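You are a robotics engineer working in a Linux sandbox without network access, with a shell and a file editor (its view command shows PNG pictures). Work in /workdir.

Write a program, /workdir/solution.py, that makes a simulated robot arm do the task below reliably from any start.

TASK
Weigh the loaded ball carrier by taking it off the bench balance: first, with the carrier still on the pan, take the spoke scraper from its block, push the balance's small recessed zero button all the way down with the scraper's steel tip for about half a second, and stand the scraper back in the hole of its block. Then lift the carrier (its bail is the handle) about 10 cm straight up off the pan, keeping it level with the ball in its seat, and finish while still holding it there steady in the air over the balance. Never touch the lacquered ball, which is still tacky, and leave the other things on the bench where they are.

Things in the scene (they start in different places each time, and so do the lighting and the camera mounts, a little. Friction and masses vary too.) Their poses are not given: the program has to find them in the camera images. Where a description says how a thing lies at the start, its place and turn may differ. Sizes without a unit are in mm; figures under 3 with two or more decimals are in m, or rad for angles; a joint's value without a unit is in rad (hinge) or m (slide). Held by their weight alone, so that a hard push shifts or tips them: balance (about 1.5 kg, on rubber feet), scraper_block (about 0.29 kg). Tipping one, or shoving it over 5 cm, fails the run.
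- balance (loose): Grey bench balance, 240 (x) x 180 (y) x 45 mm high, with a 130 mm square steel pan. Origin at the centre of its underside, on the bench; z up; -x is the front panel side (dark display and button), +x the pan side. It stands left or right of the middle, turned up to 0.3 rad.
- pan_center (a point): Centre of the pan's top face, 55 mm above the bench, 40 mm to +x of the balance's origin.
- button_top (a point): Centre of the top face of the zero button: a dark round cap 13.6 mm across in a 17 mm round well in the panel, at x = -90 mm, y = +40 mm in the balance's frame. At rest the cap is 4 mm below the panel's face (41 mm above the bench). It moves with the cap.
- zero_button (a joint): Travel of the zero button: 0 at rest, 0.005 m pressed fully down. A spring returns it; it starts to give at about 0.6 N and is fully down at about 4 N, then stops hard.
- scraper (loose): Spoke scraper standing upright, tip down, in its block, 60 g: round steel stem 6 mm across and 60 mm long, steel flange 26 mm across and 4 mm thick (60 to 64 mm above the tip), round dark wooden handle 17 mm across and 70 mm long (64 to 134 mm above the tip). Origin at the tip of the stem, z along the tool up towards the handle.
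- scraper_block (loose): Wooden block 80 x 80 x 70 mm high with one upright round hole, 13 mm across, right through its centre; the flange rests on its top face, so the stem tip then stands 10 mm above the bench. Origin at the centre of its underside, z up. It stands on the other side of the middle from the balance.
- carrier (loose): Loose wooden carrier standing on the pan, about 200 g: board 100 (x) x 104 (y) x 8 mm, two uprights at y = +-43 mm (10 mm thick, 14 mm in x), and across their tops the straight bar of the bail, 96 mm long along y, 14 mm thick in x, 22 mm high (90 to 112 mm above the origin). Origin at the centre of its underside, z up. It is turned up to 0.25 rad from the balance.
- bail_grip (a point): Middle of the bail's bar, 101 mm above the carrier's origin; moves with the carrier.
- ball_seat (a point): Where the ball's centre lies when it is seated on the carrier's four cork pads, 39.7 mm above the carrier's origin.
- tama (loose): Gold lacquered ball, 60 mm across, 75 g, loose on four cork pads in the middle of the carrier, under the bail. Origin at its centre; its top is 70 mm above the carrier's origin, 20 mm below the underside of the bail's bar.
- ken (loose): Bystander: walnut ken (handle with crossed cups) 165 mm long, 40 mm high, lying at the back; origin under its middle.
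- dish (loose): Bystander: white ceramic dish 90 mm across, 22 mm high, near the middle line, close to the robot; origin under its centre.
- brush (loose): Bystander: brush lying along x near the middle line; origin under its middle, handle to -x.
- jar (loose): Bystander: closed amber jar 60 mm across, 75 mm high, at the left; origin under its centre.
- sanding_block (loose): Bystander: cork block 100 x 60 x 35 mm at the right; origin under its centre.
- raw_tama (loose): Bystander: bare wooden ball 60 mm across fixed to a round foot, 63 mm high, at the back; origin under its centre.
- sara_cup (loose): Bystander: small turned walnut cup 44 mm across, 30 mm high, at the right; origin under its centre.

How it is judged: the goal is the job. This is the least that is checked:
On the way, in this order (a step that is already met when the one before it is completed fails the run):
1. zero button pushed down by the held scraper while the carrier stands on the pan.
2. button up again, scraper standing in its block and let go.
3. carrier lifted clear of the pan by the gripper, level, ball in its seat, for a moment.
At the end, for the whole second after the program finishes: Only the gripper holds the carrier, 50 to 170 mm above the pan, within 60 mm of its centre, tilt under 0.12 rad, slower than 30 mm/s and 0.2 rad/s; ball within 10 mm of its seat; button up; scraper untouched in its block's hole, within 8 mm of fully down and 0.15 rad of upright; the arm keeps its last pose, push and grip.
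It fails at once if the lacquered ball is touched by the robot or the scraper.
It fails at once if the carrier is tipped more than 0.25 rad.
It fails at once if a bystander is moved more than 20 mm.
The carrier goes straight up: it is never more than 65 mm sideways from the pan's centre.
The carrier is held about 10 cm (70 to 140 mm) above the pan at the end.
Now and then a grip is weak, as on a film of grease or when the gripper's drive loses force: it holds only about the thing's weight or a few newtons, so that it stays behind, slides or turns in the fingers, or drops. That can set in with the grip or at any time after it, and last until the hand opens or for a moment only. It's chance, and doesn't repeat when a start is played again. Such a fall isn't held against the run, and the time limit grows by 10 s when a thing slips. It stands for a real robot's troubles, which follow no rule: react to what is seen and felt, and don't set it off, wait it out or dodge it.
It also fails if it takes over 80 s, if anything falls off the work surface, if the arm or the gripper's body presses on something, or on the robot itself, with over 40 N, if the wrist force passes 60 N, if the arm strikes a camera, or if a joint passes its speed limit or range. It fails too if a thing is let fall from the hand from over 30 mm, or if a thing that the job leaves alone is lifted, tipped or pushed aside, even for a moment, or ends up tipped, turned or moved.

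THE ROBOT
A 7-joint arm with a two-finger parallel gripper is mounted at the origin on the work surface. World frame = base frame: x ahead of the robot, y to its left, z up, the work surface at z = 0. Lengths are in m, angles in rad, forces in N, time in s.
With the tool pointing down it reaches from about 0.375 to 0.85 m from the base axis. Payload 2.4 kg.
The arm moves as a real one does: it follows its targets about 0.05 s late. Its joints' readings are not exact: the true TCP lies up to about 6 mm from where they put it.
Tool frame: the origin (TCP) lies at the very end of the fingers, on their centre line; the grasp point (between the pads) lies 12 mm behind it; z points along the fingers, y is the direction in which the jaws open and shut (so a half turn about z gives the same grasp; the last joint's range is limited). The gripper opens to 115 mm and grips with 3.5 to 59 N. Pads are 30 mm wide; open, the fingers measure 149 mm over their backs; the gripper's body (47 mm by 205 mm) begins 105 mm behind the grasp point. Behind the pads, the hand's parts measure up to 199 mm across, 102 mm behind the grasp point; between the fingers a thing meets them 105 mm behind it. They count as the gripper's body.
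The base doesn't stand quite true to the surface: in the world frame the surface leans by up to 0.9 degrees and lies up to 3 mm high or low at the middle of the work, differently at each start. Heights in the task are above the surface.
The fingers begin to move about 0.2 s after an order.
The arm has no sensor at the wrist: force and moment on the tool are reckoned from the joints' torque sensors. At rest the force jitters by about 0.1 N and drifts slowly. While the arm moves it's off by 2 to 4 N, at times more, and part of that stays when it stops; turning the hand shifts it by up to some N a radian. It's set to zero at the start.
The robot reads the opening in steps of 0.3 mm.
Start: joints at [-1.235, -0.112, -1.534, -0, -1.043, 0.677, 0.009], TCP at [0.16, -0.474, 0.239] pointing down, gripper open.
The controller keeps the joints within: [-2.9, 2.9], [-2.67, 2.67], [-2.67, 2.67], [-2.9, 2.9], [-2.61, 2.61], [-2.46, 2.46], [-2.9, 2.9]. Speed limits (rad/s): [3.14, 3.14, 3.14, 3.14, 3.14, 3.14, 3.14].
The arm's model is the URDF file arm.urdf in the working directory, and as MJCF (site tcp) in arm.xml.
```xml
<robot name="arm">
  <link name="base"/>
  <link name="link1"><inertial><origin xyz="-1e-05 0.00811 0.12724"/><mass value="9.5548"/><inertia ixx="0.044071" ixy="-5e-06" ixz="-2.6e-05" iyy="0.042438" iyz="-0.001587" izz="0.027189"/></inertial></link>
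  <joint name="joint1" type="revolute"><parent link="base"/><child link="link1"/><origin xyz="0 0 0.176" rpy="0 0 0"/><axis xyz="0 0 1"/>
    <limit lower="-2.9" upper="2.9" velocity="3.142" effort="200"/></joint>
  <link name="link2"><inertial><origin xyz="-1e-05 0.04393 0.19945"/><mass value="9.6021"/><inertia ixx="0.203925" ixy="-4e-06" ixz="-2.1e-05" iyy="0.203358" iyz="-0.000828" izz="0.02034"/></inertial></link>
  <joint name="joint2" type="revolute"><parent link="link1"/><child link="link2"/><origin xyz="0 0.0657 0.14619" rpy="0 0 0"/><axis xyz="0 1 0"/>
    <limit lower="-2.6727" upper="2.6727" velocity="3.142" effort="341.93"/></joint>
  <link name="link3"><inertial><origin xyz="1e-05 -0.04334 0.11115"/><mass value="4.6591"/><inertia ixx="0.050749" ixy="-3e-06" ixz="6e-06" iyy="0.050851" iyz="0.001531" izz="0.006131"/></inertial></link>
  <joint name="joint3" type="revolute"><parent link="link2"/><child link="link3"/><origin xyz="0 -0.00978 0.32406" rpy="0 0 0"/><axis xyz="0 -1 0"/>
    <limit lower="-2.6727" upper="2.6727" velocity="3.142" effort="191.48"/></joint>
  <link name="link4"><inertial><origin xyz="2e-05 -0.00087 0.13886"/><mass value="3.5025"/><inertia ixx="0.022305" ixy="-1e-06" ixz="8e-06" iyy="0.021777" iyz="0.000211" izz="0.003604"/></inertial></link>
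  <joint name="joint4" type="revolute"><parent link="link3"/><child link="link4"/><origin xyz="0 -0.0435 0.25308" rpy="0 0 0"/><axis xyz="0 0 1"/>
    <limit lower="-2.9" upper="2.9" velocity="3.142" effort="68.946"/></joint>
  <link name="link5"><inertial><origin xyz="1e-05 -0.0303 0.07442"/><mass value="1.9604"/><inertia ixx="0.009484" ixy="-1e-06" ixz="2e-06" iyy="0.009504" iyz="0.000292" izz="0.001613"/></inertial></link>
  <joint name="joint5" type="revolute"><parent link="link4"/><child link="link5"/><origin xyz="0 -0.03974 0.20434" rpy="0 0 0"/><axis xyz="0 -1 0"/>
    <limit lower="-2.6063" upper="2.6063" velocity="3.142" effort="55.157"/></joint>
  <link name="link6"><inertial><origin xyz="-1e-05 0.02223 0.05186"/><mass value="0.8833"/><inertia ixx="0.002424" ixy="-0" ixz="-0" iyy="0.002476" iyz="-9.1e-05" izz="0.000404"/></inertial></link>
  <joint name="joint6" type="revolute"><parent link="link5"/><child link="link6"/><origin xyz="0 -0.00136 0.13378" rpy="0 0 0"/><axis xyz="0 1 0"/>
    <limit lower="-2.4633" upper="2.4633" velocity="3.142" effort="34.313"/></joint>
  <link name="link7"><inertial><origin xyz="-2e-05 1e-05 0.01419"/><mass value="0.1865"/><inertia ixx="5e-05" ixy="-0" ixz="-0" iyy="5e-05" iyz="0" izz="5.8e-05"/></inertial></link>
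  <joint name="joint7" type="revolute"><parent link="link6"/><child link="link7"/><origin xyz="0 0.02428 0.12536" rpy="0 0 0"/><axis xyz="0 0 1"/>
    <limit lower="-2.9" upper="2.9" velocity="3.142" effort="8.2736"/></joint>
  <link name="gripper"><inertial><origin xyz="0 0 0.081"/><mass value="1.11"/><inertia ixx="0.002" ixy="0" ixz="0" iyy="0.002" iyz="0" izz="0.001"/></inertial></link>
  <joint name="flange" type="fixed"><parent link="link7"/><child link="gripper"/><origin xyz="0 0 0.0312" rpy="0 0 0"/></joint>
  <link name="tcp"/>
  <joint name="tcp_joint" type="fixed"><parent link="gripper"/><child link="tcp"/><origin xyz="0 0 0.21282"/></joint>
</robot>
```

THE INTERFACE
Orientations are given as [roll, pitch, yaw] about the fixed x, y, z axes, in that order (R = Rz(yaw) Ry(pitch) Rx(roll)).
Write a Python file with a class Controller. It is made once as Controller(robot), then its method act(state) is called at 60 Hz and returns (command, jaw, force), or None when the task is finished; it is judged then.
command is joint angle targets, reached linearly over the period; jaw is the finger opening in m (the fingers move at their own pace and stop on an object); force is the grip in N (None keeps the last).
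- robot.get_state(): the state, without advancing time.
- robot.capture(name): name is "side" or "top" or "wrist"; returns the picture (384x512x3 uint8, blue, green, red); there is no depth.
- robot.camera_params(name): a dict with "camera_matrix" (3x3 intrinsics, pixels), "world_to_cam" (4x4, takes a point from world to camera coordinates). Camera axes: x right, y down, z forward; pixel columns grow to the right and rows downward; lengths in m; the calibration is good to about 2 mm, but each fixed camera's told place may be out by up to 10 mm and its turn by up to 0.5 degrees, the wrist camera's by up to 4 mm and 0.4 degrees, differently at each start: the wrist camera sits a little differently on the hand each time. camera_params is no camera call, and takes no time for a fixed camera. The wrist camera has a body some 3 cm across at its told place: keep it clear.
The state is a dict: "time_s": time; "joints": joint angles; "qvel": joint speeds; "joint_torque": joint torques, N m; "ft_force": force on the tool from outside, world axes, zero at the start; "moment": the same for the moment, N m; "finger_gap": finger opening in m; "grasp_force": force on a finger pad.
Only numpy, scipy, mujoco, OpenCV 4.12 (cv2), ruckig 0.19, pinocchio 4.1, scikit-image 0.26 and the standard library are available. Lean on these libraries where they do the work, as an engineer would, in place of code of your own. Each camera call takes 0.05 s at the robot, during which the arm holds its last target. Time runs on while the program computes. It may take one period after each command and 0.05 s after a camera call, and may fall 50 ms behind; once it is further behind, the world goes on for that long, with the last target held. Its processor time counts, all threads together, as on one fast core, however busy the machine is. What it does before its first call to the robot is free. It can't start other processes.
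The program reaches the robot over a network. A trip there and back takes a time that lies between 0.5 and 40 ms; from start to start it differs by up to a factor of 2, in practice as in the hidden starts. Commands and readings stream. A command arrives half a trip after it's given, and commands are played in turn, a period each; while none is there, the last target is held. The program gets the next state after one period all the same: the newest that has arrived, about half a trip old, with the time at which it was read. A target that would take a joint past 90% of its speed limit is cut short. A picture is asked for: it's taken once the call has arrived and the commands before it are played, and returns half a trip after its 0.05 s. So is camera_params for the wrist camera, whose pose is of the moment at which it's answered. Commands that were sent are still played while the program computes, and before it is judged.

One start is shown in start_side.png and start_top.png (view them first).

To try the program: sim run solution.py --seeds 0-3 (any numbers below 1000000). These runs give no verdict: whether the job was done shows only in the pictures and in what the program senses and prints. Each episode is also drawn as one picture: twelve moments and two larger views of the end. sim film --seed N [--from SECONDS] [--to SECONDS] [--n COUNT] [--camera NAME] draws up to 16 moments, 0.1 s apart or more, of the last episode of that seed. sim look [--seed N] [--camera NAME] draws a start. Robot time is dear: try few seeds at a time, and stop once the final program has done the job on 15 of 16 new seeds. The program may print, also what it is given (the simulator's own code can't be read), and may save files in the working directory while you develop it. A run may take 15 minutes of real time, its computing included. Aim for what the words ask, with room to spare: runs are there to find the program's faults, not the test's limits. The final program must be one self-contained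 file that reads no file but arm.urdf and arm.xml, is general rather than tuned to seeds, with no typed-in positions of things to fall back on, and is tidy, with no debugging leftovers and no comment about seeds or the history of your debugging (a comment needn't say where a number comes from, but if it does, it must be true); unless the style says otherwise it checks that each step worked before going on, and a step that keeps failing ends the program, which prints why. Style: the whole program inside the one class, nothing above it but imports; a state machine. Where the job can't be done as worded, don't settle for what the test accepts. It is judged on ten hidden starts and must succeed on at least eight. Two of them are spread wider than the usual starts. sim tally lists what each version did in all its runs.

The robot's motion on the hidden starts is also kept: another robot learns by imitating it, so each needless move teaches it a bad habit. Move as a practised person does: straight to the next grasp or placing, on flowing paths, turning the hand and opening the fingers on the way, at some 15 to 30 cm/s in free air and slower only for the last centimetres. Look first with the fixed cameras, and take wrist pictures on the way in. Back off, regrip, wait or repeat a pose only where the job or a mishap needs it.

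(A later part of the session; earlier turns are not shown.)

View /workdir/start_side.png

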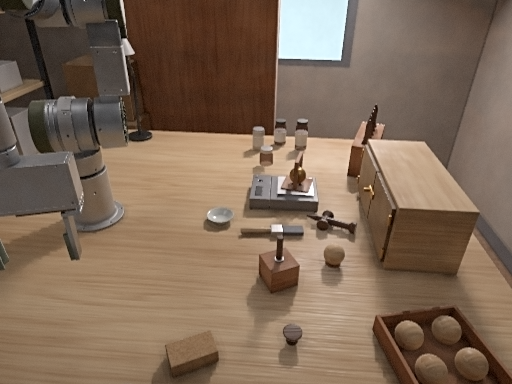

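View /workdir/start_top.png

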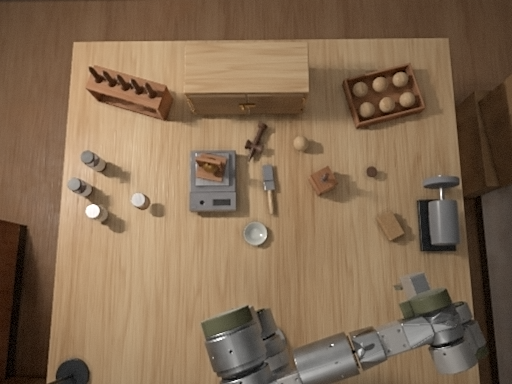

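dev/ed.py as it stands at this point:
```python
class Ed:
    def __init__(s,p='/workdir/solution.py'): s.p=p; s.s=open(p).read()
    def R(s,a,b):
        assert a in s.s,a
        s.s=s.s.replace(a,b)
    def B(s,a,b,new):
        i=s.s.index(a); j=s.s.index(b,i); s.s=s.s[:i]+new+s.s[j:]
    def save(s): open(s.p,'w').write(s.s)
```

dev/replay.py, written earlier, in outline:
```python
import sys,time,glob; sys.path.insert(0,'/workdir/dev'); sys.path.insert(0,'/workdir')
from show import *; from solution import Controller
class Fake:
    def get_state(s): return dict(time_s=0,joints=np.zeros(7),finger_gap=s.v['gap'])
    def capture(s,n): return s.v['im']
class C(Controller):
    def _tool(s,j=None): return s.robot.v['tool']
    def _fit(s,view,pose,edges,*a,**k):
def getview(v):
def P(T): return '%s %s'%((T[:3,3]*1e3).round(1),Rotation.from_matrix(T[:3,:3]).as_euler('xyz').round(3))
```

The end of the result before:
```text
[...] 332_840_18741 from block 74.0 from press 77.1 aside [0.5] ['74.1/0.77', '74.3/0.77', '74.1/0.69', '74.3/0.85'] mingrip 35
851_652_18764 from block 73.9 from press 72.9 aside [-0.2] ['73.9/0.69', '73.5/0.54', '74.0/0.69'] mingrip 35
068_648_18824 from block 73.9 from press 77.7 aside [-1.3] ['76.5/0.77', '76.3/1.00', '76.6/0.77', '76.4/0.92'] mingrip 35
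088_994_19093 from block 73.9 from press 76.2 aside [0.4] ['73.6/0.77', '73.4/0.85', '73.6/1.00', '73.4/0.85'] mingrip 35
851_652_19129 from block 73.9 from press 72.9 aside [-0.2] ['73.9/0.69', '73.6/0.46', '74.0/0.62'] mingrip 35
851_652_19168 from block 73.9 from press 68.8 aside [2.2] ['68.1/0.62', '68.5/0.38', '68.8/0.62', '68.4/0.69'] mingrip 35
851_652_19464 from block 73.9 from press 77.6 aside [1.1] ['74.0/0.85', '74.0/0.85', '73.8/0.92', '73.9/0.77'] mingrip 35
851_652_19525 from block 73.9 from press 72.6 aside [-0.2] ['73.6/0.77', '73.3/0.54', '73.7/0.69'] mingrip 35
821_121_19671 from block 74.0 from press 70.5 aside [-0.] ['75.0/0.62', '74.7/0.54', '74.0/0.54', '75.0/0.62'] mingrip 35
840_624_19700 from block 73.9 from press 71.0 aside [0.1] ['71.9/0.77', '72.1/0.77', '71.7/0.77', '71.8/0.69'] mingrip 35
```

```bash
cd /workdir && python3 - <<'E'
import sys; sys.path.insert(0,'dev')
from ed import Ed
e=Ed()
e.B('    def _fit_gripped_scraper','    # ------------------------------------------------------------------ pictures and shapes','''    def _fit_hanging_scraper(self, view, tip_shows):
        """Tries all slides and turns between the pads; the scraper lies in their groove unless it clearly does not."""
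        asides, reaches = np.linspace(-0.024, 0.024, 81), np.arange(self.FLANGE_TOP - 0.001, 0.126, 0.001)
        shifts = np.stack(np.broadcast_arrays(asides[:, None], 0, reaches), -1)[:, :, None, None]
        parts = self._hanging_parts()
        on_tip, on_flange, on_end = (self._edge_scores(view, part[:, 1::3] * [1, -1, -1] + shifts) for part in parts)
        tip, end = np.mgrid[:len(asides), :len(asides)]
        flange = np.round(tip + (end - tip) * self.STEM / self.END).astype(int)
        score = (tip_shows * on_tip[tip] + on_flange[flange] + on_end[end]).astype(float)
        score -= 50 * (np.abs(asides[tip] - asides[end]) + np.abs(asides[flange]))[..., None]
        groove = len(asides) // 2
        self.dbg = score[groove, groove].max() / score.max()
        score[groove, groove] *= 1.25
        i, j, k = np.unravel_index(score.argmax(), score.shape)
        guess = self._turned(asides[i], reaches[k], np.arcsin((asides[i] - asides[j]) / self.END))
        aside, turn = (0.0002, 0.002) if i == j == groove else (0.001, 0.01)
        return self._fit(view, guess, np.concatenate(parts[not tip_shows:]), (aside, 0.0004, 0.001, 0.002, turn, 1e-4),
                         (1, 0.3, 0), reaches=(2, 2))

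''')
e.B('    def _score_parts','    def _fit_hanging_scraper','')
e.R('def _see_held_scraper(self, view, pressing=False)','def _see_held_scraper(self, view, tip_shows=True)')
e.R('self._fit_hanging_scraper(local, pressing)','self._fit_hanging_scraper(local, tip_shows)')
e.R('self._see_held_scraper(view, pressing=True)','self._see_held_scraper(view, tip_shows=False)')
e.save()
E
cat > /tmp/f.py <<'E'
import sys; sys.path.insert(0,'/workdir/dev')
from replay import *
import glob
for f in sorted(glob.glob('/workdir/data/r_*.pkl'),key=lambda f:f[-9:]):
    D=pickle.load(open(f,'rb')); out=[]
    for v in D['views']:
        if v['tool'] is None or v['state'] not in('_grip_scraper','_reach_button','_press_button','_reach_block') or 'known' not in v: continue
        c,w=getview(v)
        if v['state']=='_reach_block' and c._slanted() or v['gap']<.01: continue
        l=c._from_tool(w); t=time.process_time(); T,sh=c._fit_hanging_scraper(l,v['state'] in('_reach_button','_reach_block'))
        out.append('%s %.1f,%.1f/%.2f/%.2f'%(v['state'][-3:],T[0,3]*1e3,T[2,3]*1e3,sh,getattr(c,'dbg',0))); dt=time.process_time()-t
    print(f[-17:-4],' '.join(out),round(dt,3))
E
python3 /tmp/f.py
```

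```text
Traceback (most recent call last):
  File "/tmp/f.py", line 12, in <module>
    print(f[-17:-4],' '.join(out),round(dt,3))
                                        ^^
NameError: name 'dt' is not defined. Did you mean: 'd'?
```

```bash
cd /workdir && sed -i '3a dt=0' /tmp/f.py; python3 /tmp/f.py
```

```text
989_660_16849  0
358_943_16853  0
358_943_16966 per 0.0,69.5/0.62/0.97 ton 0.1,69.0/0.58/0.95 ton 0.0,68.9/0.62/1.00 ock -0.0,68.5/0.58/0.82 ock -0.0,68.5/0.63/0.95 ock -0.0,68.4/0.68/0.94 ock -0.0,68.5/0.63/0.95 ock -0.0,68.5/0.68/0.93 0.082
989_660_16970 per 0.1,75.7/0.85/0.97 ton -0.1,75.4/0.79/0.99 ton -0.1,75.5/0.77/1.00 ock -0.1,75.4/0.84/0.98 0.096
739_832_16972 per -0.0,73.4/0.77/0.98 ton -0.0,73.9/0.74/0.98 ton -0.0,73.8/0.85/0.99 ock -0.0,74.0/0.84/0.97 0.081
643_841_17605 ton -0.2,75.1/0.68/0.91 ton -0.0,75.1/0.54/0.81 ock -0.1,75.7/0.63/0.94 0.066
670_867_17605 ton -0.0,77.0/0.58/0.96 ton 0.0,77.4/0.54/0.87 ock -0.0,76.9/0.58/0.93 0.08
772_922_17606 ton -0.2,76.6/0.68/0.92 ton -0.1,77.1/0.69/0.84 ock -0.1,77.1/0.68/0.90 0.078
413_754_17607 ton -0.0,80.6/0.79/1.00 ton -0.1,80.3/0.77/0.96 ock 0.0,80.4/0.79/0.91 0.077
245_999_17670  0.077
782_655_17675  0.077
782_655_18083  0.077
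894_739_18090  0.077
245_999_18111 ton 0.0,73.8/0.84/0.97 ton -0.0,73.8/0.46/0.97 ock -0.0,73.8/0.74/0.99 0.097
151_902_18401 per 0.0,71.2/0.77/0.99 0.109
027_700_18469 per -0.0,79.6/0.62/0.92 ton -0.0,79.4/0.68/0.99 ton -0.1,82.3/0.62/0.96 0.082
851_652_18475 per -0.1,73.8/0.69/0.97 ton -0.1,73.3/0.53/0.95 ton -0.1,73.6/0.62/0.97 0.064
655_914_18513 per -0.1,73.3/0.46/0.83 per -0.1,73.7/0.85/0.93 ton -0.2,73.6/0.68/0.91 ton -0.1,73.7/0.85/0.93 ock -0.2,73.6/0.74/0.88 0.079
168_676_18547 per -0.0,75.4/0.69/0.96 ton 0.1,75.5/0.74/0.97 ton 0.0,75.8/0.54/0.93 ock 0.1,75.5/0.79/0.99 0.077
332_840_18741 per 0.0,74.4/0.54/0.99 per 0.1,74.2/0.77/0.96 ton -0.1,74.1/0.74/0.95 ton -0.1,73.7/0.69/0.95 ock 0.0,74.2/0.84/0.97 0.078
851_652_18764 per -0.1,73.8/0.69/0.97 ton -0.1,73.3/0.53/0.95 ton -0.1,73.6/0.77/0.96 0.066
088_994_18797 per -0.0,74.7/0.69/0.95 0.078
068_648_18824 per 0.0,75.1/0.85/0.98 per -0.0,76.3/0.77/0.97 ton -0.0,76.4/1.00/0.99 ton 0.0,77.0/0.77/0.93 ock -0.0,76.5/0.89/0.96 0.062
088_994_19093 per -0.0,74.7/0.69/0.95 per 0.1,74.8/0.62/0.96 per 0.0,74.5/0.77/0.89 per 0.0,74.0/0.77/0.93 ton 0.1,73.4/0.89/0.95 ton 0.0,73.9/0.92/0.94 ock 0.1,73.2/0.79/0.96 0.079
851_652_19129 per -0.1,73.8/0.69/0.99 ton -0.1,73.3/0.53/0.94 ton -0.1,73.6/0.69/0.93 0.067
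851_652_19168 per -0.0,67.9/0.62/0.97 ton 0.0,68.3/0.58/0.97 ton -0.0,68.7/0.62/0.99 ock -0.1,67.9/0.63/1.00 0.078
851_652_19464 per 0.0,74.1/0.77/0.92 per 0.0,74.0/0.85/0.92 ton 0.1,73.9/0.79/0.96 ton 0.1,73.9/0.85/0.95 ock 0.1,74.0/0.84/0.99 0.08
851_652_19525 per -0.1,73.3/0.77/0.97 ton -0.1,73.2/0.58/0.93 ton -0.1,73.0/0.77/0.93 0.08
821_121_19671 per -0.1,74.5/0.62/0.93 ton -0.1,74.3/0.63/0.94 ton -0.0,73.9/0.54/0.86 ock -0.1,74.6/0.74/0.96 0.079
840_624_19700 per -0.1,71.5/0.77/0.98 ton -0.1,71.9/0.63/0.94 ton -0.1,71.2/0.85/0.92 ock -0.1,71.4/0.63/0.93 0.078
```

```bash
cd /workdir && python3 - <<'E'
import sys; sys.path.insert(0,'dev')
from ed import Ed
e=Ed()
e.B('    def _fit_hanging_scraper','    # ------------------------------------------------------------------ pictures and shapes','''    def _score_parts(self, view, asides, reaches):
        """For each of those parts, how well it lies on edges at each place between the pads."""
        shifts = np.stack(np.broadcast_arrays(asides[:, None], 0, reaches), -1)
        return [self._edge_scores(view, part[:, 1::3] * [1, -1, -1] + shifts[:, :, None, None])
                for part in self._hanging_parts()]

    def _fit_gripped_scraper(self, view, reach):
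        """The pose in the fingers of the scraper that still stands in its block."""
        asides = np.arange(-0.008, 0.008, 0.0003)
        _, flange, end = self._score_parts(view, asides, np.array([reach]))
        guess = self._turned(asides[(flange + end).argmax()], reach, 0.0)
        return self._fit(view, guess, np.concatenate(self._hanging_parts()[1:]),
                         (0.001, 0.0004, 0.001, 0.002, 0.004, 1e-4), (1, 0.3, 0), reaches=(2, 2))[0]

    def _fit_hanging_scraper(self, view, tip_shows):
        """Tries all slides and turns between the pads. A turn must fit clearly better than a plain slide."""
        tip_aside, end_aside = self._apply(self.held, [(0, 0, 0), (0, 0, self.END)])[:, 0]
        asides = tip_aside + np.linspace(-0.024, 0.024, 81)
        reaches = np.arange(self.FLANGE_TOP - 0.001, 0.126, 0.001)
        on_tip, on_flange, on_end = self._score_parts(view, asides, reaches)
        tip, end = np.mgrid[:len(asides), :len(asides)]
        flange = np.round(tip + (end - tip) * self.STEM / self.END).astype(int)
        score = tip_shows * on_tip[tip] + on_flange[flange] + on_end[end]
        score -= 50 * (np.abs(asides[tip] - asides[end]) + np.abs(asides[flange] - tip_aside))[..., None]
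        sliding = score[len(asides) // 2, np.abs(asides - end_aside).argmin()]
        self.dbg = sliding.max() / score.max()
        if sliding.max() > (0.85 if self.doubt else 0.72) * score.max():
            slide = reaches[sliding.argmax()] - self.held[2, 3]
            guess = self.held @ self._frame([0, 0, -slide if abs(slide) > 0.0025 else 0.0])
            spread = (0.0005, 0.0003, 1e-4, 0.002, 0.005, 1e-4)
        else:
            i, j, k = np.unravel_index(score.argmax(), score.shape)
            guess = self._turned(asides[i], reaches[k], np.arcsin((asides[i] - asides[j]) / self.END))
            spread = (0.001, 0.0004, 0.001, 0.003, 0.01, 1e-4)
        edges = np.concatenate(self._hanging_parts()[0 if tip_shows else 1:])
        return self._fit(view, guess, edges, spread, (1, 0.3, 0), reaches=(2, 2))

''')
e.R('''        self.lost_at = self.lying_hold = None
''','''        self.doubt = False  # whether that pose is in doubt, after a weak grip or a miss
        self.lost_at = self.lying_hold = None
''')
e.R('''        self.forces.append(np.array(state["ft_force"]))
''','''        self.forces.append(np.array(state["ft_force"]))
        self.doubt = self.held is not None and (self.doubt or self._weak())
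''')
e.R('''        self._say(trouble)
        return state
''','''        self._say(trouble)
        self.doubt = True
        return state
''')
e.R('''        view = yield from self._wrist_view()
        if not self._slanted():
            self._see_held_scraper(view)
        self._see_block(view, 0.0005)
''','''        view = yield from self._wrist_view()
        self.doubt = True
        if not self._slanted():
            self._see_held_scraper(view)
        self._see_block(view, 0.0005)
        self._see_hole(view)
''')
e.save()
E
cat > /tmp/f.py <<'E'
import sys; sys.path.insert(0,'/workdir/dev')
from replay import *
import glob
dt=0
for f in sorted(glob.glob('/workdir/data/r_*.pkl'),key=lambda f:f[-9:]):
    D=pickle.load(open(f,'rb')); out=[]; H=None
    for v in D['views']:
        if v['tool'] is None or v['state'] not in('_grip_scraper','_reach_button','_press_button','_reach_block') or 'known' not in v: continue
        c,w=getview(v)
        if v['state']=='_reach_block' and c._slanted() or v['gap']<.01: continue
        l=c._from_tool(w); t=time.process_time()
        if v['state']=='_grip_scraper': T=c._fit_gripped_scraper(l,w.tool[2,3]-c.scraper[2,3]); sh=1
        else:
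            c.held=c._turned(0,.074,0) if H is None else H
            T,sh=c._fit_hanging_scraper(l,v['state'] in('_reach_button','_reach_block'))
        if sh>.5: H=T
        out.append('%s %.1f,%.1f/%.2f/%.2f'%(v['state'][-3:],T[0,3]*1e3,T[2,3]*1e3,sh,getattr(c,'dbg',0))); dt=time.process_time()-t
    if len(out)>1: print(f[-17:-4],' '.join(out),round(dt,3))
E
python3 /tmp/f.py
```

```text
358_943_16966 per 2.2,74.0/1.00/0.00 ton 2.7,74.0/0.95/0.99 ton 2.7,74.0/0.69/0.93 ock 3.0,74.0/0.79/1.00 ock 3.1,74.0/0.74/0.97 ock 3.2,74.0/0.79/0.95 ock 3.2,74.0/0.68/0.96 ock 3.2,74.0/0.74/0.92 0.115
989_660_16970 per 0.0,74.8/1.00/0.00 ton -0.4,74.8/0.74/0.97 ton -0.3,74.8/0.77/1.00 ock -0.4,74.8/0.84/0.97 0.134
739_832_16972 per 0.3,74.2/1.00/0.00 ton -0.0,74.2/0.74/0.98 ton -0.1,74.2/0.85/0.98 ock -0.2,74.2/0.79/0.97 0.222
643_841_17605 ton -0.7,74.0/0.63/0.91 ton -0.9,74.0/0.46/0.89 ock -1.0,74.0/0.68/0.98 0.13
670_867_17605 ton -0.3,77.0/0.58/0.96 ton -0.5,77.0/0.69/0.88 ock -0.4,77.0/0.53/0.90 0.114
772_922_17606 ton -0.8,74.0/0.79/0.92 ton -0.9,74.0/0.77/0.94 ock -0.9,74.0/0.68/0.93 0.078
413_754_17607 ton -0.1,80.0/0.79/1.00 ton -0.3,80.0/0.92/0.98 ock -0.2,80.0/0.63/0.92 0.08
245_999_18111 ton -0.0,74.0/0.84/0.97 ton -0.2,74.0/0.46/0.97 ock 0.0,74.0/0.74/1.00 0.078
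027_700_18469 per -2.7,74.8/1.00/0.00 ton -1.9,74.8/0.42/0.84 ton -2.5,74.8/0.54/0.98 0.066
851_652_18475 per -0.2,73.9/1.00/0.00 ton -0.7,73.9/0.53/0.93 ton -0.8,73.9/0.54/0.92 0.084
655_914_18513 per -0.7,73.7/1.00/0.00 per -0.2,73.7/1.00/0.00 ton -0.2,73.7/0.79/0.94 ton -0.1,73.7/0.92/0.99 ock -0.1,73.7/0.79/0.89 0.077
168_676_18547 per -0.9,73.8/1.00/0.00 ton -0.3,73.8/0.74/1.00 ton -0.1,73.8/0.69/0.98 ock 0.1,73.8/0.79/0.96 0.069
332_840_18741 per 0.3,74.7/1.00/0.00 per 0.5,74.9/1.00/0.00 ton -0.0,74.9/0.74/0.93 ton -0.2,74.9/0.77/0.99 ock -0.1,74.9/0.84/0.99 0.079
851_652_18764 per -0.2,73.9/1.00/0.00 ton -0.7,73.9/0.53/0.93 ton -0.8,73.9/0.62/0.90 0.084
068_648_18824 per -0.5,74.3/1.00/0.00 per -1.3,74.5/1.00/0.00 ton -1.0,74.5/0.79/1.00 ton -1.2,74.6/1.00/1.00 ock -0.9,74.6/0.89/1.00 0.078
088_994_19093 per 0.2,75.0/1.00/0.00 per -0.6,74.3/1.00/0.00 per 1.0,75.1/1.00/0.00 per 0.4,74.8/1.00/0.00 ton 0.5,74.8/0.89/0.95 ton 0.4,74.8/0.92/0.89 ock 0.5,74.8/0.84/0.98 0.079
851_652_19129 per -0.2,73.9/1.00/0.00 ton -0.7,73.9/0.63/0.93 ton -0.9,73.9/0.54/0.89 0.064
851_652_19168 per 2.2,73.7/1.00/0.00 ton 1.9,73.7/0.47/0.89 ton 2.1,73.7/0.54/0.93 ock 2.0,73.7/0.58/0.92 0.079
851_652_19464 per 0.8,74.7/1.00/0.00 per 1.1,75.0/1.00/0.00 ton 1.2,75.0/0.89/0.99 ton 1.3,75.0/0.85/0.98 ock 1.2,75.0/0.89/0.99 0.08
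851_652_19525 per -0.2,73.7/1.00/0.00 ton -0.7,73.7/0.63/0.95 ton -0.9,73.7/0.62/0.90 0.079
821_121_19671 per -0.0,74.3/1.00/0.00 ton -0.2,74.3/0.58/0.93 ton -0.3,74.3/0.46/0.88 ock -0.1,74.3/0.84/0.98 0.113
840_624_19700 per 0.1,73.2/1.00/0.00 ton 0.0,73.2/0.58/0.93 ton -0.1,73.2/0.85/0.89 ock -0.2,73.2/0.74/0.93 0.096
```

```bash
cd /workdir && sed -i '/self.dbg/d' solution.py && grep -n -i 'groove\|dbg' solution.py; awk 'length>120' solution.py; md5sum solution.py; sim run solution.py --seeds 210-213 | grep -v drawn
```

```text
42:    GROOVE_HALF, GROOVE_DEPTH = 0.0106, 0.006
951:        half, groove, margin = self.PAD_HALF, self.GROOVE_HALF, 16
954:            face, root, back = side * (gap / 2 + np.array([0, self.GROOVE_DEPTH, self.PAD_THICK]))
957:                      self._line((0, root, 0), (groove, face, 0), 0.003)]
959:                edges += [self._line((-groove, face, 0), (0, root, 0), 0.004),
777a9451e65da84a92308597e264286c  solution.py
seed 210: ran (20.76 s)
  peaks (forces smoothed over 0.04 s; joint_speed as a share of its limit): {'wrist_N': 9.95, 'joint_speed': 0.24}
  printed:
    9.8 s: balance zeroed, the tip 7.7 mm down the well and 0.5 mm off centre
    14.2 s: scraper back in its block
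    19.4 s: done: carrier held 99 mm above the pan, swung by 0.006 rad, ball seated
seed 211: ran (23.15 s, 0.17 s of it while the program computed)
  peaks (forces smoothed over 0.04 s; joint_speed as a share of its limit): {'wrist_N': 11.29, 'joint_speed': 0.23}
  printed:
    9.8 s: balance zeroed, the tip 11.7 mm down the well and 0.8 mm off centre
    15.3 s: scraper back in its block
    21.7 s: done: carrier held 100 mm above the pan, swung by 0.008 rad, ball seated
seed 212: ran (23.31 s, 0.28 s of it while the program computed)
  peaks (forces smoothed over 0.04 s; joint_speed as a share of its limit): {'wrist_N': 13.31, 'joint_speed': 0.24}
  printed:
    10.3 s: balance zeroed, the tip 2.2 mm down the well and 0.6 mm off centre
    15.7 s: scraper back in its block
    21.9 s: done: carrier held 100 mm above the pan, swung by 0.008 rad, ball seated
seed 213: ran (22.86 s, 0.2 s of it while the program computed)
  peaks (forces smoothed over 0.04 s; joint_speed as a share of its limit): {'wrist_N': 10.23, 'joint_speed': 0.28}
  printed:
    10.7 s: balance zeroed, the tip 9.4 mm down the well and 1.2 mm off centre
    15.6 s: scraper back in its block
    21.5 s: done: carrier held 99 mm above the pan, swung by 0.002 rad, ball seated
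4 run
```

```bash
cd /workdir && sim run dev/wrap.py --seeds 212 | grep -v drawn; python3 dev/show.py $(ls -t data/r_* | head -1 | grep -o '[0-9]*\.pkl' | cut -d. -f1)
```

View /tmp/v.png

View /tmp/s.png

```text
seed 212: ran (23.17 s, 0.06 s of it while the program computed)
  peaks (forces smoothed over 0.04 s; joint_speed as a share of its limit): {'wrist_N': 11.7, 'joint_speed': 0.24}
  printed:
    10.3 s: balance zeroed, the tip 6.7 mm down the well and 0.6 mm off centre
    15.6 s: scraper back in its block
    21.8 s: done: carrier held 100 mm above the pan, swung by 0.005 rad, ball seated
    /workdir/data/r_198_872_19913.pkl _reach_scraper@0.3 _grip_scraper@3.5 _reach_button@6.2 _press_button@8.7 _reach_block@10.3 _stand_scraper@13.5 _reach_bail@15.6 _grip_bail@18.6 _lift_carrier@20.1 _hold_carrier@21.3 None@21.8
1 run
2 3.5 _reach_scraper _fit_block [577.8 169.3   5.5] [-0.    -0.     0.137] 1.0
2 3.5 _reach_scraper _fit_block [577.8 170.4   4.2] [ 0.004 -0.     0.132] 0.95
2 3.5 _reach_scraper _see_standing_scraper [578.3 171.8  14.2] [ 0.004 -0.     0.132] 1.0
2 3.5 _reach_scraper _see_standing_scraper [578.2 172.2  14.2] [0.005 0.003 0.132] 0.95
3 5.2 _grip_scraper _fit_gripped_scraper [-2.9 -0.2 74.8] [ 3.141 -0.001  0.   ] 0.62
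4 8.7 _reach_button _fit_hanging_scraper [-2.3 -0.3 74.8] [ 3.141  0.002 -0.   ] 0.79
4 8.7 _reach_button _fit_balance [ 408.2 -353.8   -3.7] [ 0.001 -0.001  0.172] 1.0
5 10.3 _press_button _fit_hanging_scraper [-1.9 -0.3 78. ] [ 3.14   0.001 -0.   ] 0.54
5 10.3 _press_button _fit_balance [ 408.4 -354.3   -2.9] [ 0.004 -0.003  0.174] 0.85
6 13.5 _reach_block _fit_hanging_scraper [-1.6 -0.2 75. ] [3.141 0.003 0.   ] 0.68
6 13.5 _reach_block _fit_block [577.2 169.9   4.3] [ 0.003 -0.001  0.121] 0.94
6 13.5 _reach_block _see_hole [578.1 171.3   4.3] [ 0.003 -0.001  0.121] 1.0
7 15.6 _stand_scraper _see_standing_scraper [577.4 170.8  14.3] [ 0.003 -0.001  0.121] 1.0
7 15.6 _stand_scraper _see_standing_scraper [577.2 171.1  14. ] [0.008 0.005 0.121] 0.73
8 18.6 _reach_bail _fit_balance [ 406.5 -354.3   -2.6] [0.003 0.005 0.173] 0.86
8 18.6 _reach_bail _fit_board [ 448.7 -342.7   52.6] [ 0.    -0.001  0.218] 0.96
8 18.6 _reach_bail _fit_carrier [ 448.6 -341.6   52.6] [ 0.014 -0.003  0.225] 0.74
9 20.1 _grip_bail _fit_board [ 448.6 -343.    53.4] [ 0.014 -0.003  0.224] 1.0
10 21.5 _hold_carrier _fit_board [ 448.2 -342.3  152.2] [ 0.015 -0.003  0.224] 1.0
11 21.8 _hold_carrier _fit_board [ 448.2 -342.3  152.3] [ 0.015 -0.003  0.224] 1.0
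```

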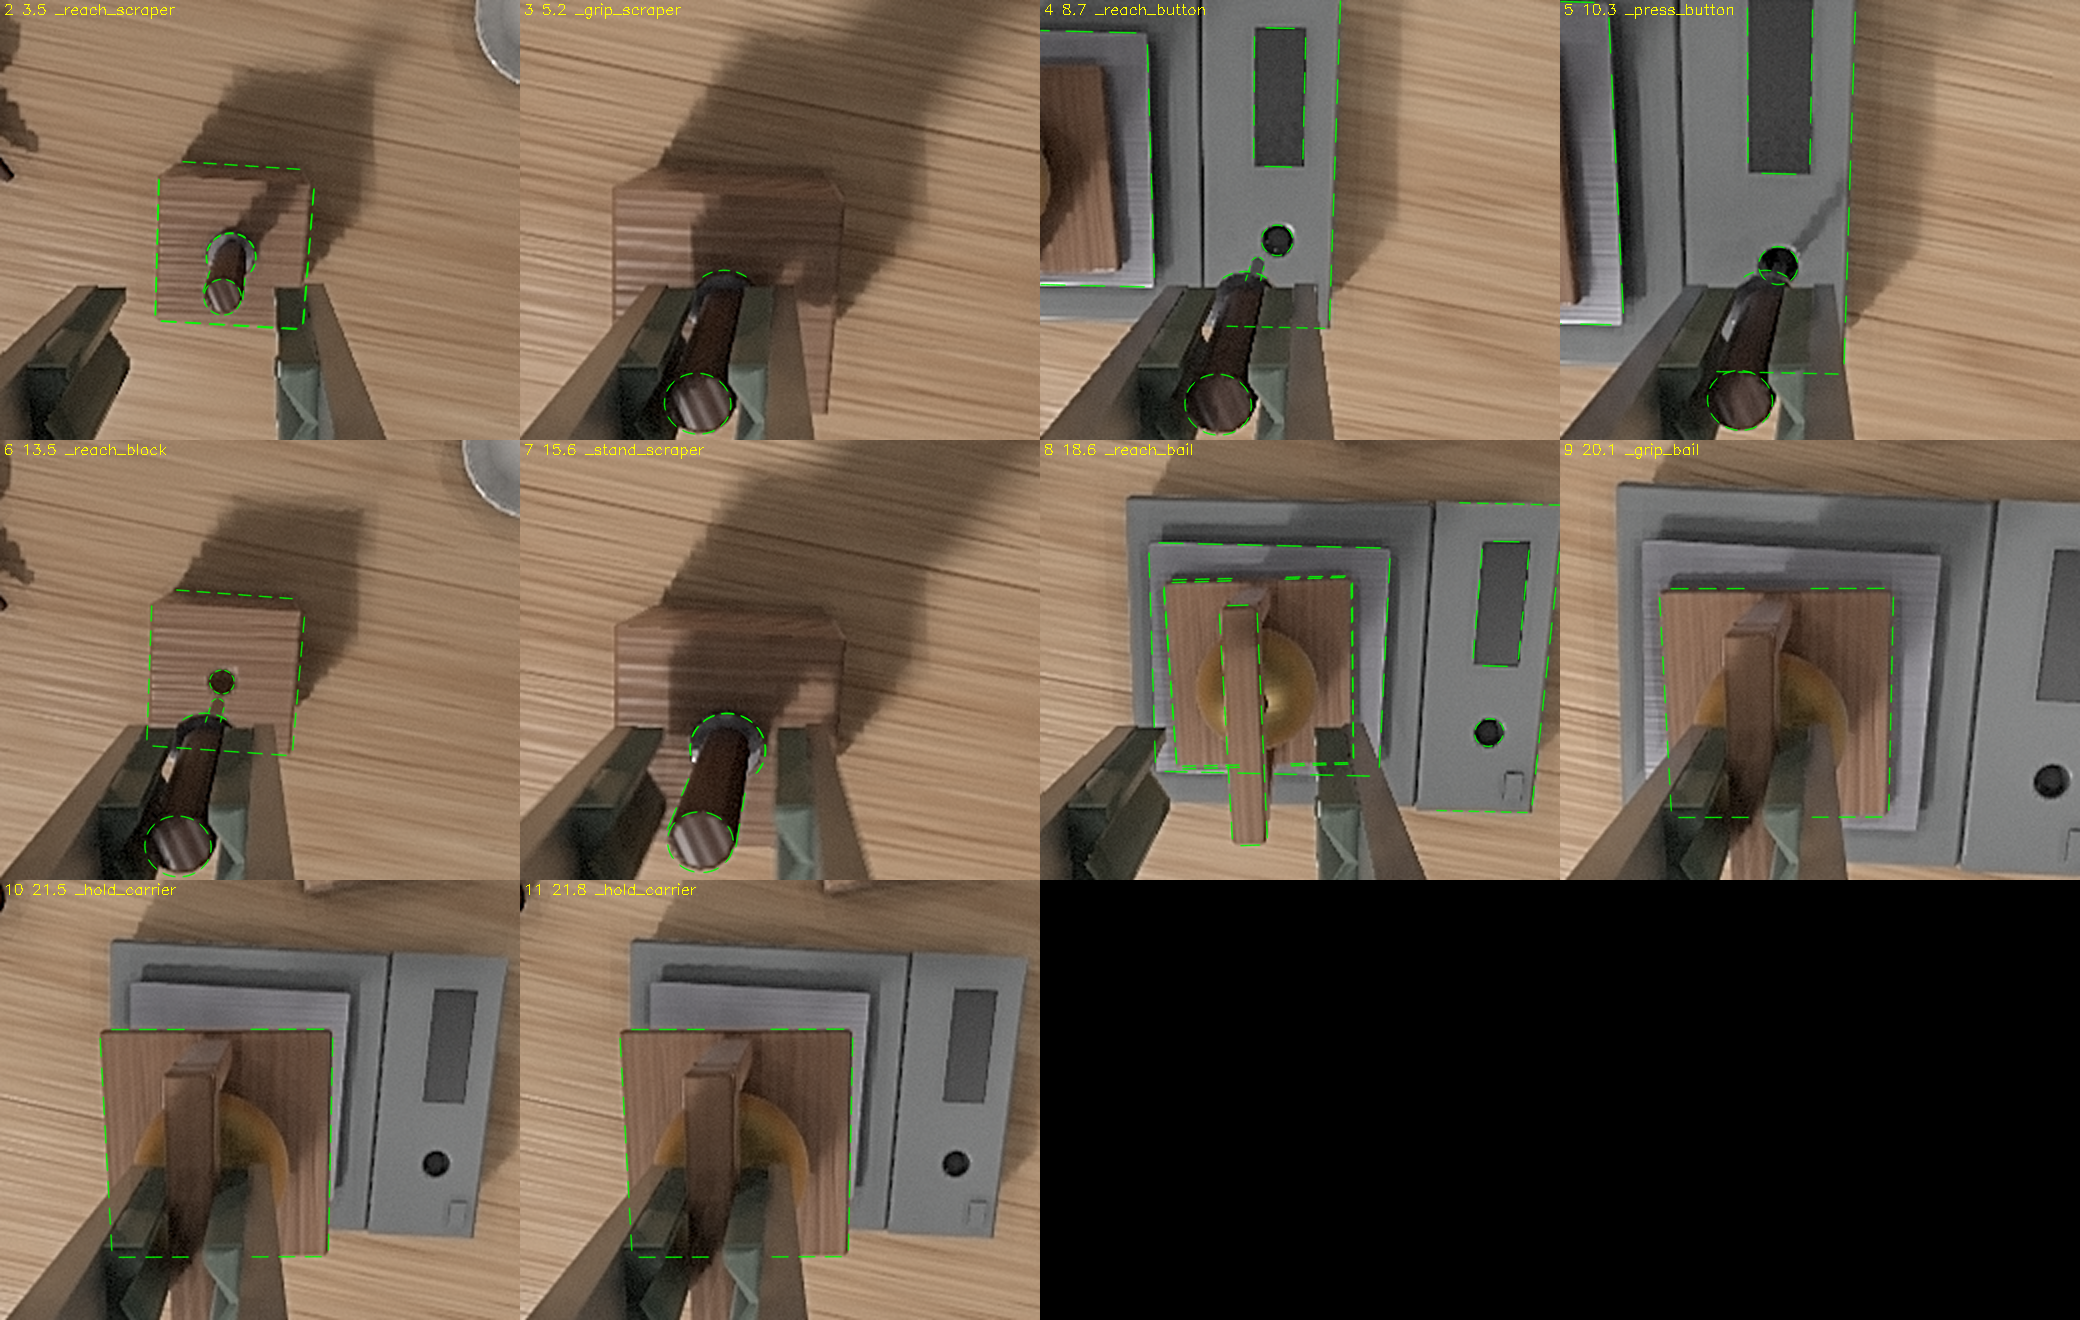

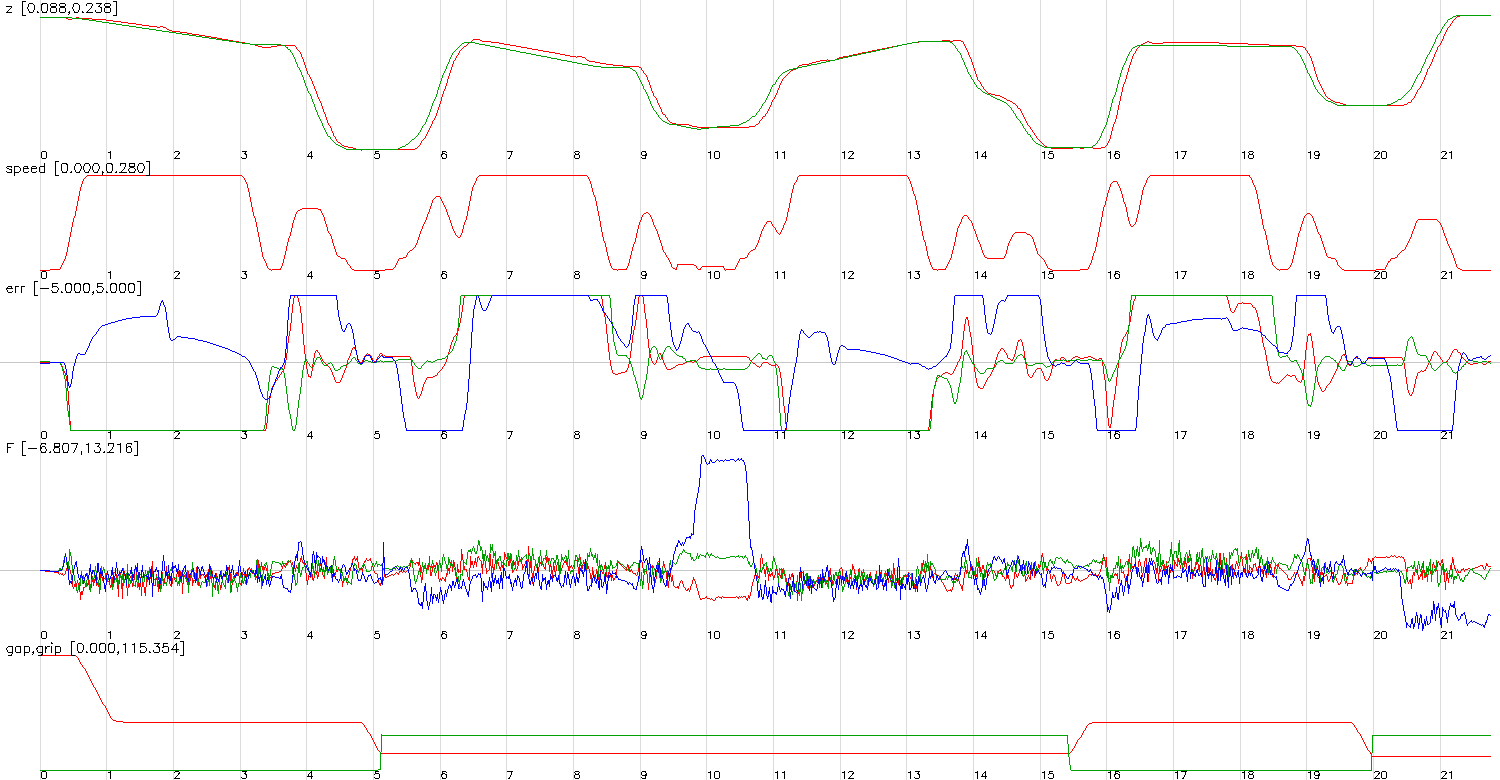

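```bash
cd /workdir && python3 - <<'E'
import sys; sys.path.insert(0,'dev')
from ed import Ed
e=Ed()
e.R('''        in_well = depth > 0.7 * self.BUTTON_DOWN or (depth > 0.001 and aside < self.WELL_R - self.STEM_R - 0.0015)
''','''        in_well = aside < 0.003 + 0.3 * depth  # the camera judges depth less well than sideways offset
''')
e.R("0.126, 0.001)","0.126, 0.0015)")
e.save()
E
md5sum solution.py; sim run solution.py --seeds 220-223 | grep -v drawn
```

```text
464e6b0bea10b33f40b80ab06492d7ec  solution.py
seed 220: ran (21.06 s)
  peaks (forces smoothed over 0.04 s; joint_speed as a share of its limit): {'wrist_N': 9.59, 'joint_speed': 0.22}
  printed:
    9.8 s: balance zeroed, the tip 6.5 mm down the well and 2.0 mm off centre
    14.3 s: scraper back in its block
    19.7 s: done: carrier held 100 mm above the pan, swung by 0.006 rad, ball seated
seed 221: ran (25.72 s)
  peaks (forces smoothed over 0.04 s; joint_speed as a share of its limit): {'wrist_N': 10.73, 'joint_speed': 0.24}
  printed:
    4.2 s: the grip on the scraper gave way
    12.7 s: balance zeroed, the tip 11.3 mm down the well and 0.9 mm off centre
    18.1 s: scraper back in its block
    24.3 s: done: carrier held 94 mm above the pan, swung by 0.006 rad, ball seated
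seed 222: ran (22.37 s)
  peaks (forces smoothed over 0.04 s; joint_speed as a share of its limit): {'wrist_N': 10.78, 'joint_speed': 0.25}
  printed:
    10.2 s: balance zeroed, the tip 8.5 mm down the well and 0.7 mm off centre
    15.0 s: scraper back in its block
    21.0 s: done: carrier held 101 mm above the pan, swung by 0.010 rad, ball seated
seed 223: ran (23.7 s)
  peaks (forces smoothed over 0.04 s; joint_speed as a share of its limit): {'wrist_N': 11.41, 'joint_speed': 0.26}
  printed:
    10.7 s: balance zeroed, the tip 4.3 mm down the well and 1.4 mm off centre
    16.0 s: scraper back in its block
    22.3 s: done: carrier held 100 mm above the pan, swung by 0.010 rad, ball seated
4 run
```

```bash
cd /workdir && sim run solution.py --seeds 224-227 | grep -v drawn
```

```text
seed 224: ran (22.17 s)
  peaks (forces smoothed over 0.04 s; joint_speed as a share of its limit): {'wrist_N': 10.01, 'joint_speed': 0.31}
  printed:
    10.0 s: balance zeroed, the tip 11.8 mm down the well and 1.1 mm off centre
    14.8 s: scraper back in its block
    20.8 s: done: carrier held 98 mm above the pan, swung by 0.009 rad, ball seated
seed 225: ran (24.95 s)
  peaks (forces smoothed over 0.04 s; joint_speed as a share of its limit): {'wrist_N': 9.33, 'joint_speed': 0.26}
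  printed:
    9.6 s: balance zeroed, the tip 7.2 mm down the well and 0.8 mm off centre
    14.8 s: scraper back in its block
    19.1 s: the grip on the bail gave way
    23.6 s: done: carrier held 99 mm above the pan, swung by 0.009 rad, ball seated
seed 226: ran (20.92 s)
  peaks (forces smoothed over 0.04 s; joint_speed as a share of its limit): {'wrist_N': 10.09, 'joint_speed': 0.21}
  printed:
    9.1 s: balance zeroed, the tip 5.9 mm down the well and 1.2 mm off centre
    14.0 s: scraper back in its block
    19.5 s: done: carrier held 96 mm above the pan, swung by 0.013 rad, ball seated
seed 227: ran (23.9 s, 0.05 s of it while the program computed)
  peaks (forces smoothed over 0.04 s; joint_speed as a share of its limit): {'wrist_N': 9.71, 'joint_speed': 0.27}
  printed:
    10.9 s: balance zeroed, the tip 8.5 mm down the well and 1.3 mm off centre
    16.2 s: scraper back in its block
    22.5 s: done: carrier held 96 mm above the pan, swung by 0.007 rad, ball seated
4 run
```

```bash
cd /workdir && sim run solution.py --seeds 228-231 | grep -v drawn
```

```text
seed 228: ran (21.75 s)
  peaks (forces smoothed over 0.04 s; joint_speed as a share of its limit): {'wrist_N': 11.02, 'joint_speed': 0.26}
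  printed:
    9.7 s: balance zeroed, the tip 11.5 mm down the well and 0.8 mm off centre
    14.7 s: scraper back in its block
    20.3 s: done: carrier held 96 mm above the pan, swung by 0.008 rad, ball seated
seed 229: ran (20.97 s)
  peaks (forces smoothed over 0.04 s; joint_speed as a share of its limit): {'wrist_N': 8.97, 'joint_speed': 0.24}
  printed:
    9.4 s: balance zeroed, the tip 8.0 mm down the well and 0.7 mm off centre
    14.2 s: scraper back in its block
    19.6 s: done: carrier held 99 mm above the pan, swung by 0.010 rad, ball seated
seed 230: ran (22.78 s)
  peaks (forces smoothed over 0.04 s; joint_speed as a share of its limit): {'wrist_N': 11.55, 'joint_speed': 0.22}
  printed:
    10.4 s: balance zeroed, the tip 10.4 mm down the well and 1.1 mm off centre
    15.5 s: scraper back in its block
    21.4 s: done: carrier held 96 mm above the pan, swung by 0.010 rad, ball seated
seed 231: ran (27.77 s, 0.17 s of it while the program computed)
  peaks (forces smoothed over 0.04 s; joint_speed as a share of its limit): {'wrist_N': 9.01, 'joint_speed': 0.28}
  printed:
    6.4 s: the grip on the scraper gave way
    14.6 s: balance zeroed, the tip 7.4 mm down the well and 0.5 mm off centre
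    19.9 s: scraper back in its block
    26.4 s: done: carrier held 98 mm above the pan, swung by 0.011 rad, ball seated
4 run
```

```bash
cd /workdir && sim run solution.py --seeds 232-235 | grep -v drawn; sim tally | tail -14; md5sum solution.py; python3 - <<'E'
import cv2,glob,numpy as np
o=[]
for s in range(220,236):
    im=cv2.imread(sorted(glob.glob(f'/workdir/pics/film_*_{s}.png'))[-1])
    a=cv2.resize(im[450:675,900:1200][20:190,50:250],(300,255),interpolation=cv2.INTER_CUBIC); b=cv2.resize(im[675:1050,100:450],(238,255))
    t=np.hstack([a,b]); cv2.putText(t,str(s),(4,18),0,.6,(0,255,255),2); o.append(t)
cv2.imwrite('/tmp/v.png',np.vstack([np.hstack(o[i:i+4]) for i in range(0,16,4)]))
E
```

View /tmp/v.png

```text
seed 232: ran (23.14 s)
  peaks (forces smoothed over 0.04 s; joint_speed as a share of its limit): {'wrist_N': 10.03, 'joint_speed': 0.3}
  printed:
    10.4 s: balance zeroed, the tip 10.9 mm down the well and 0.8 mm off centre
    15.5 s: scraper back in its block
    21.7 s: done: carrier held 98 mm above the pan, swung by 0.003 rad, ball seated
seed 233: ran (25.13 s)
  peaks (forces smoothed over 0.04 s; joint_speed as a share of its limit): {'wrist_N': 11.32, 'joint_speed': 0.28}
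  printed:
    6.0 s: the grip on the scraper gave way
    13.4 s: balance zeroed, the tip 11.0 mm down the well and 1.0 mm off centre
    18.0 s: scraper back in its block
    23.7 s: done: carrier held 99 mm above the pan, swung by 0.005 rad, ball seated
seed 234: ran (21.98 s)
  peaks (forces smoothed over 0.04 s; joint_speed as a share of its limit): {'wrist_N': 9.5, 'joint_speed': 0.27}
  printed:
    9.3 s: balance zeroed, the tip 10.2 mm down the well and 0.2 mm off centre
    14.5 s: scraper back in its block
    20.6 s: done: carrier held 100 mm above the pan, swung by 0.010 rad, ball seated
seed 235: ran (20.95 s)
  peaks (forces smoothed over 0.04 s; joint_speed as a share of its limit): {'wrist_N': 9.43, 'joint_speed': 0.29}
  printed:
    9.7 s: balance zeroed, the tip 10.7 mm down the well and 0.8 mm off centre
    14.0 s: scraper back in its block
    19.5 s: done: carrier held 97 mm above the pan, swung by 0.008 rad, ball seated
4 run
versions 1-2: 6 runs
version 3, dev/wrap.py: 5 runs, on seeds 2-4; peak wrist force 42 N, highest fall 0 mm, largest shift of a thing to be left alone 0 mm
version 4, dev/wrap.py: 7 runs, on seeds 5-8,204,207,212; peak wrist force 19 N, highest fall 1 mm, largest shift of a thing to be left alone 0 mm
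version 5, dev/f_drop.py: 6 runs, on seeds 9-11; peak wrist force 19 N, highest fall 112 mm, largest shift of a thing to be left alone 15 mm
version 6, dev/f_drop.py: 3 runs, on seeds 12-13; peak wrist force 61 N, highest fall 109 mm, largest shift of a thing to be left alone 17 mm
version 7, dev/f_drop2.py: 5 runs, on seeds 14-15; peak wrist force 15 N, highest fall 97 mm, largest shift of a thing to be left alone 1 mm
version 8, dev/f_stay.py: 1 runs, on seeds 16; peak wrist force 11 N, highest fall 0 mm, largest shift of a thing to be left alone 0 mm
version 9, dev/f_bail.py: 1 runs, on seeds 17; peak wrist force 12 N, highest fall 22 mm, largest shift of a thing to be left alone 0 mm
version 10, dev/f_drop.py: 3 runs, on seeds 18-19; peak wrist force 18 N, highest fall 102 mm, largest shift of a thing to be left alone 14 mm
version 11, dev/f_flip.py: 2 runs, on seeds 14; peak wrist force 40 N, highest fall 0 mm, largest shift of a thing to be left alone 0 mm
version 12, solution.py: 8 runs, on seeds 200-207; peak wrist force 20 N, highest fall 0 mm, largest shift of a thing to be left alone 0 mm
version 13, solution.py: 4 runs, on seeds 210-213; peak wrist force 13 N, highest fall 0 mm, largest shift of a thing to be left alone 0 mm
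version 14, solution.py as it stands: 16 runs, on seeds 220-235; peak wrist force 12 N, highest fall 0 mm, largest shift of a thing to be left alone 0 mm
464e6b0bea10b33f40b80ab06492d7ec  solution.py
```

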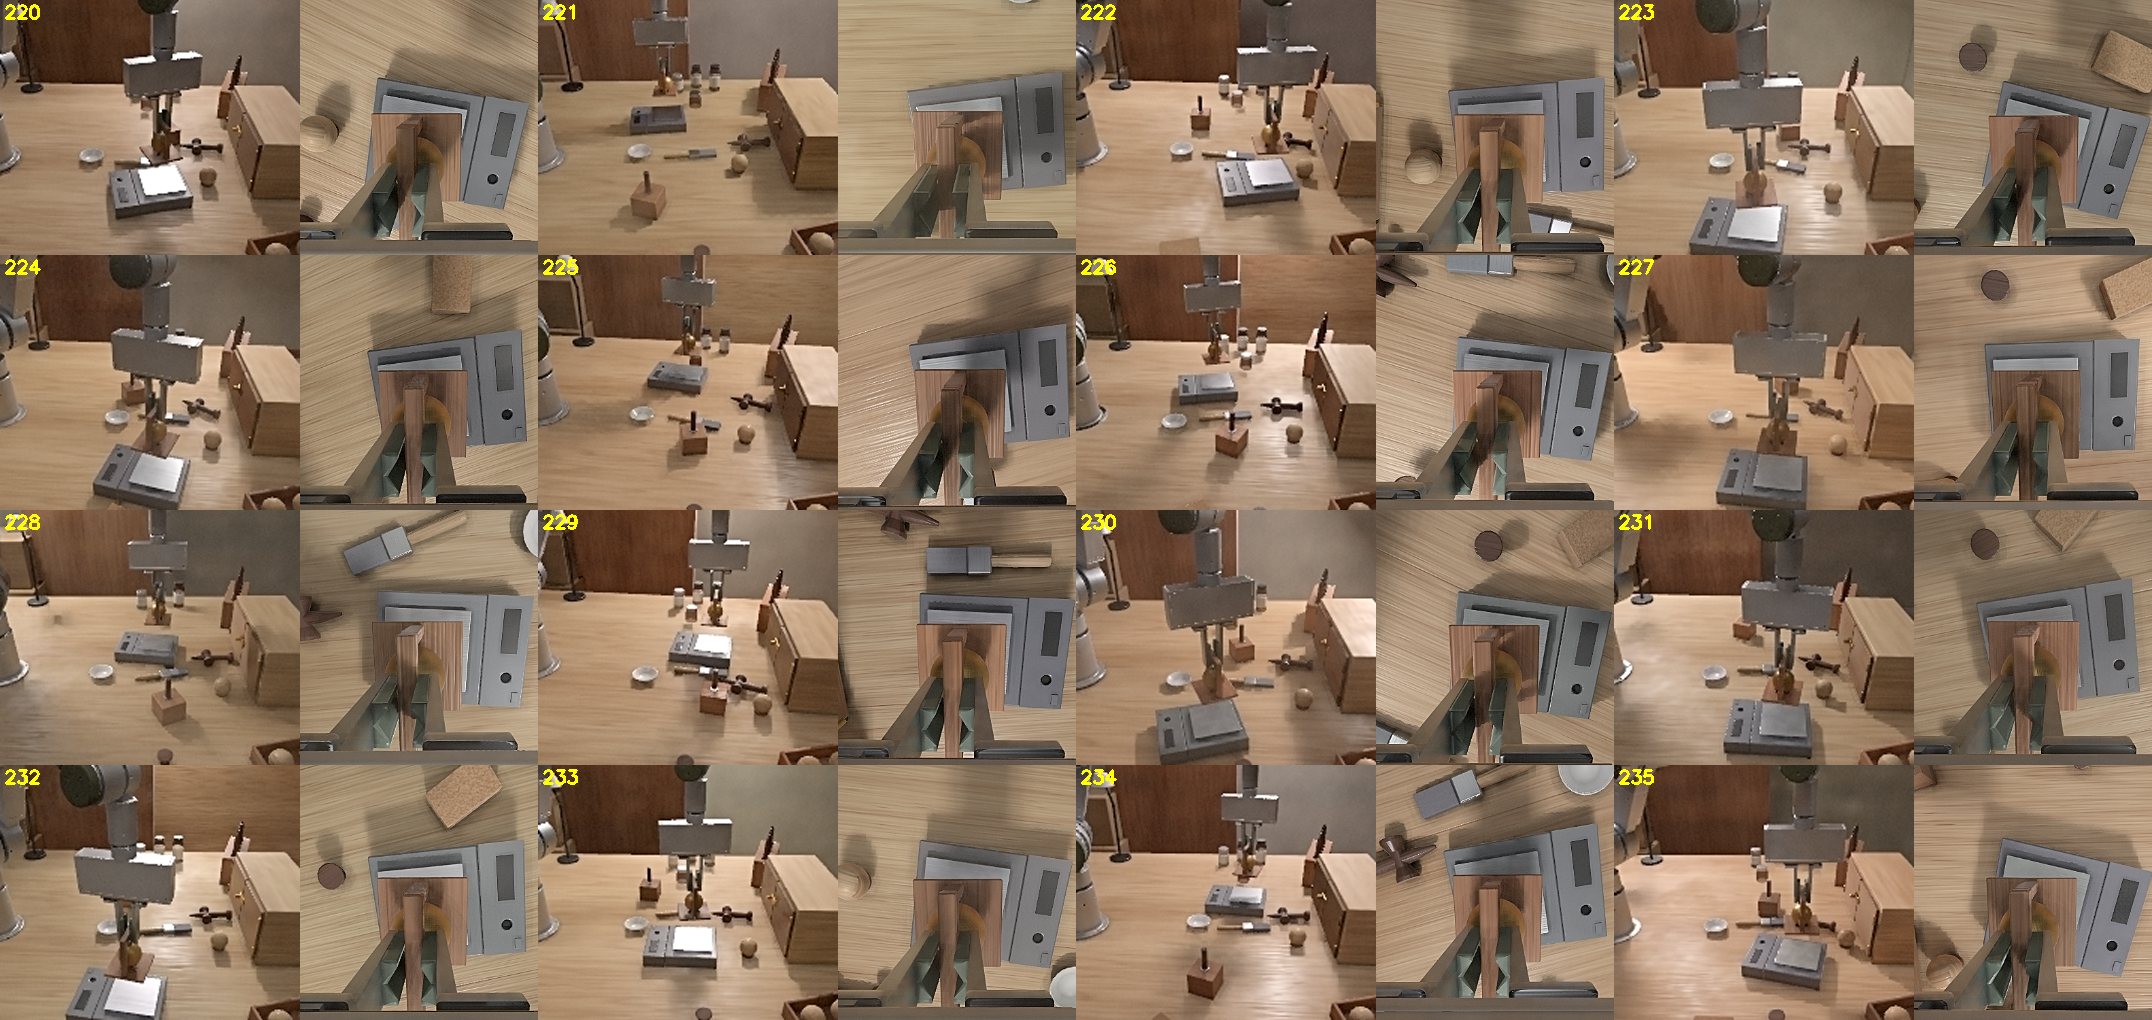

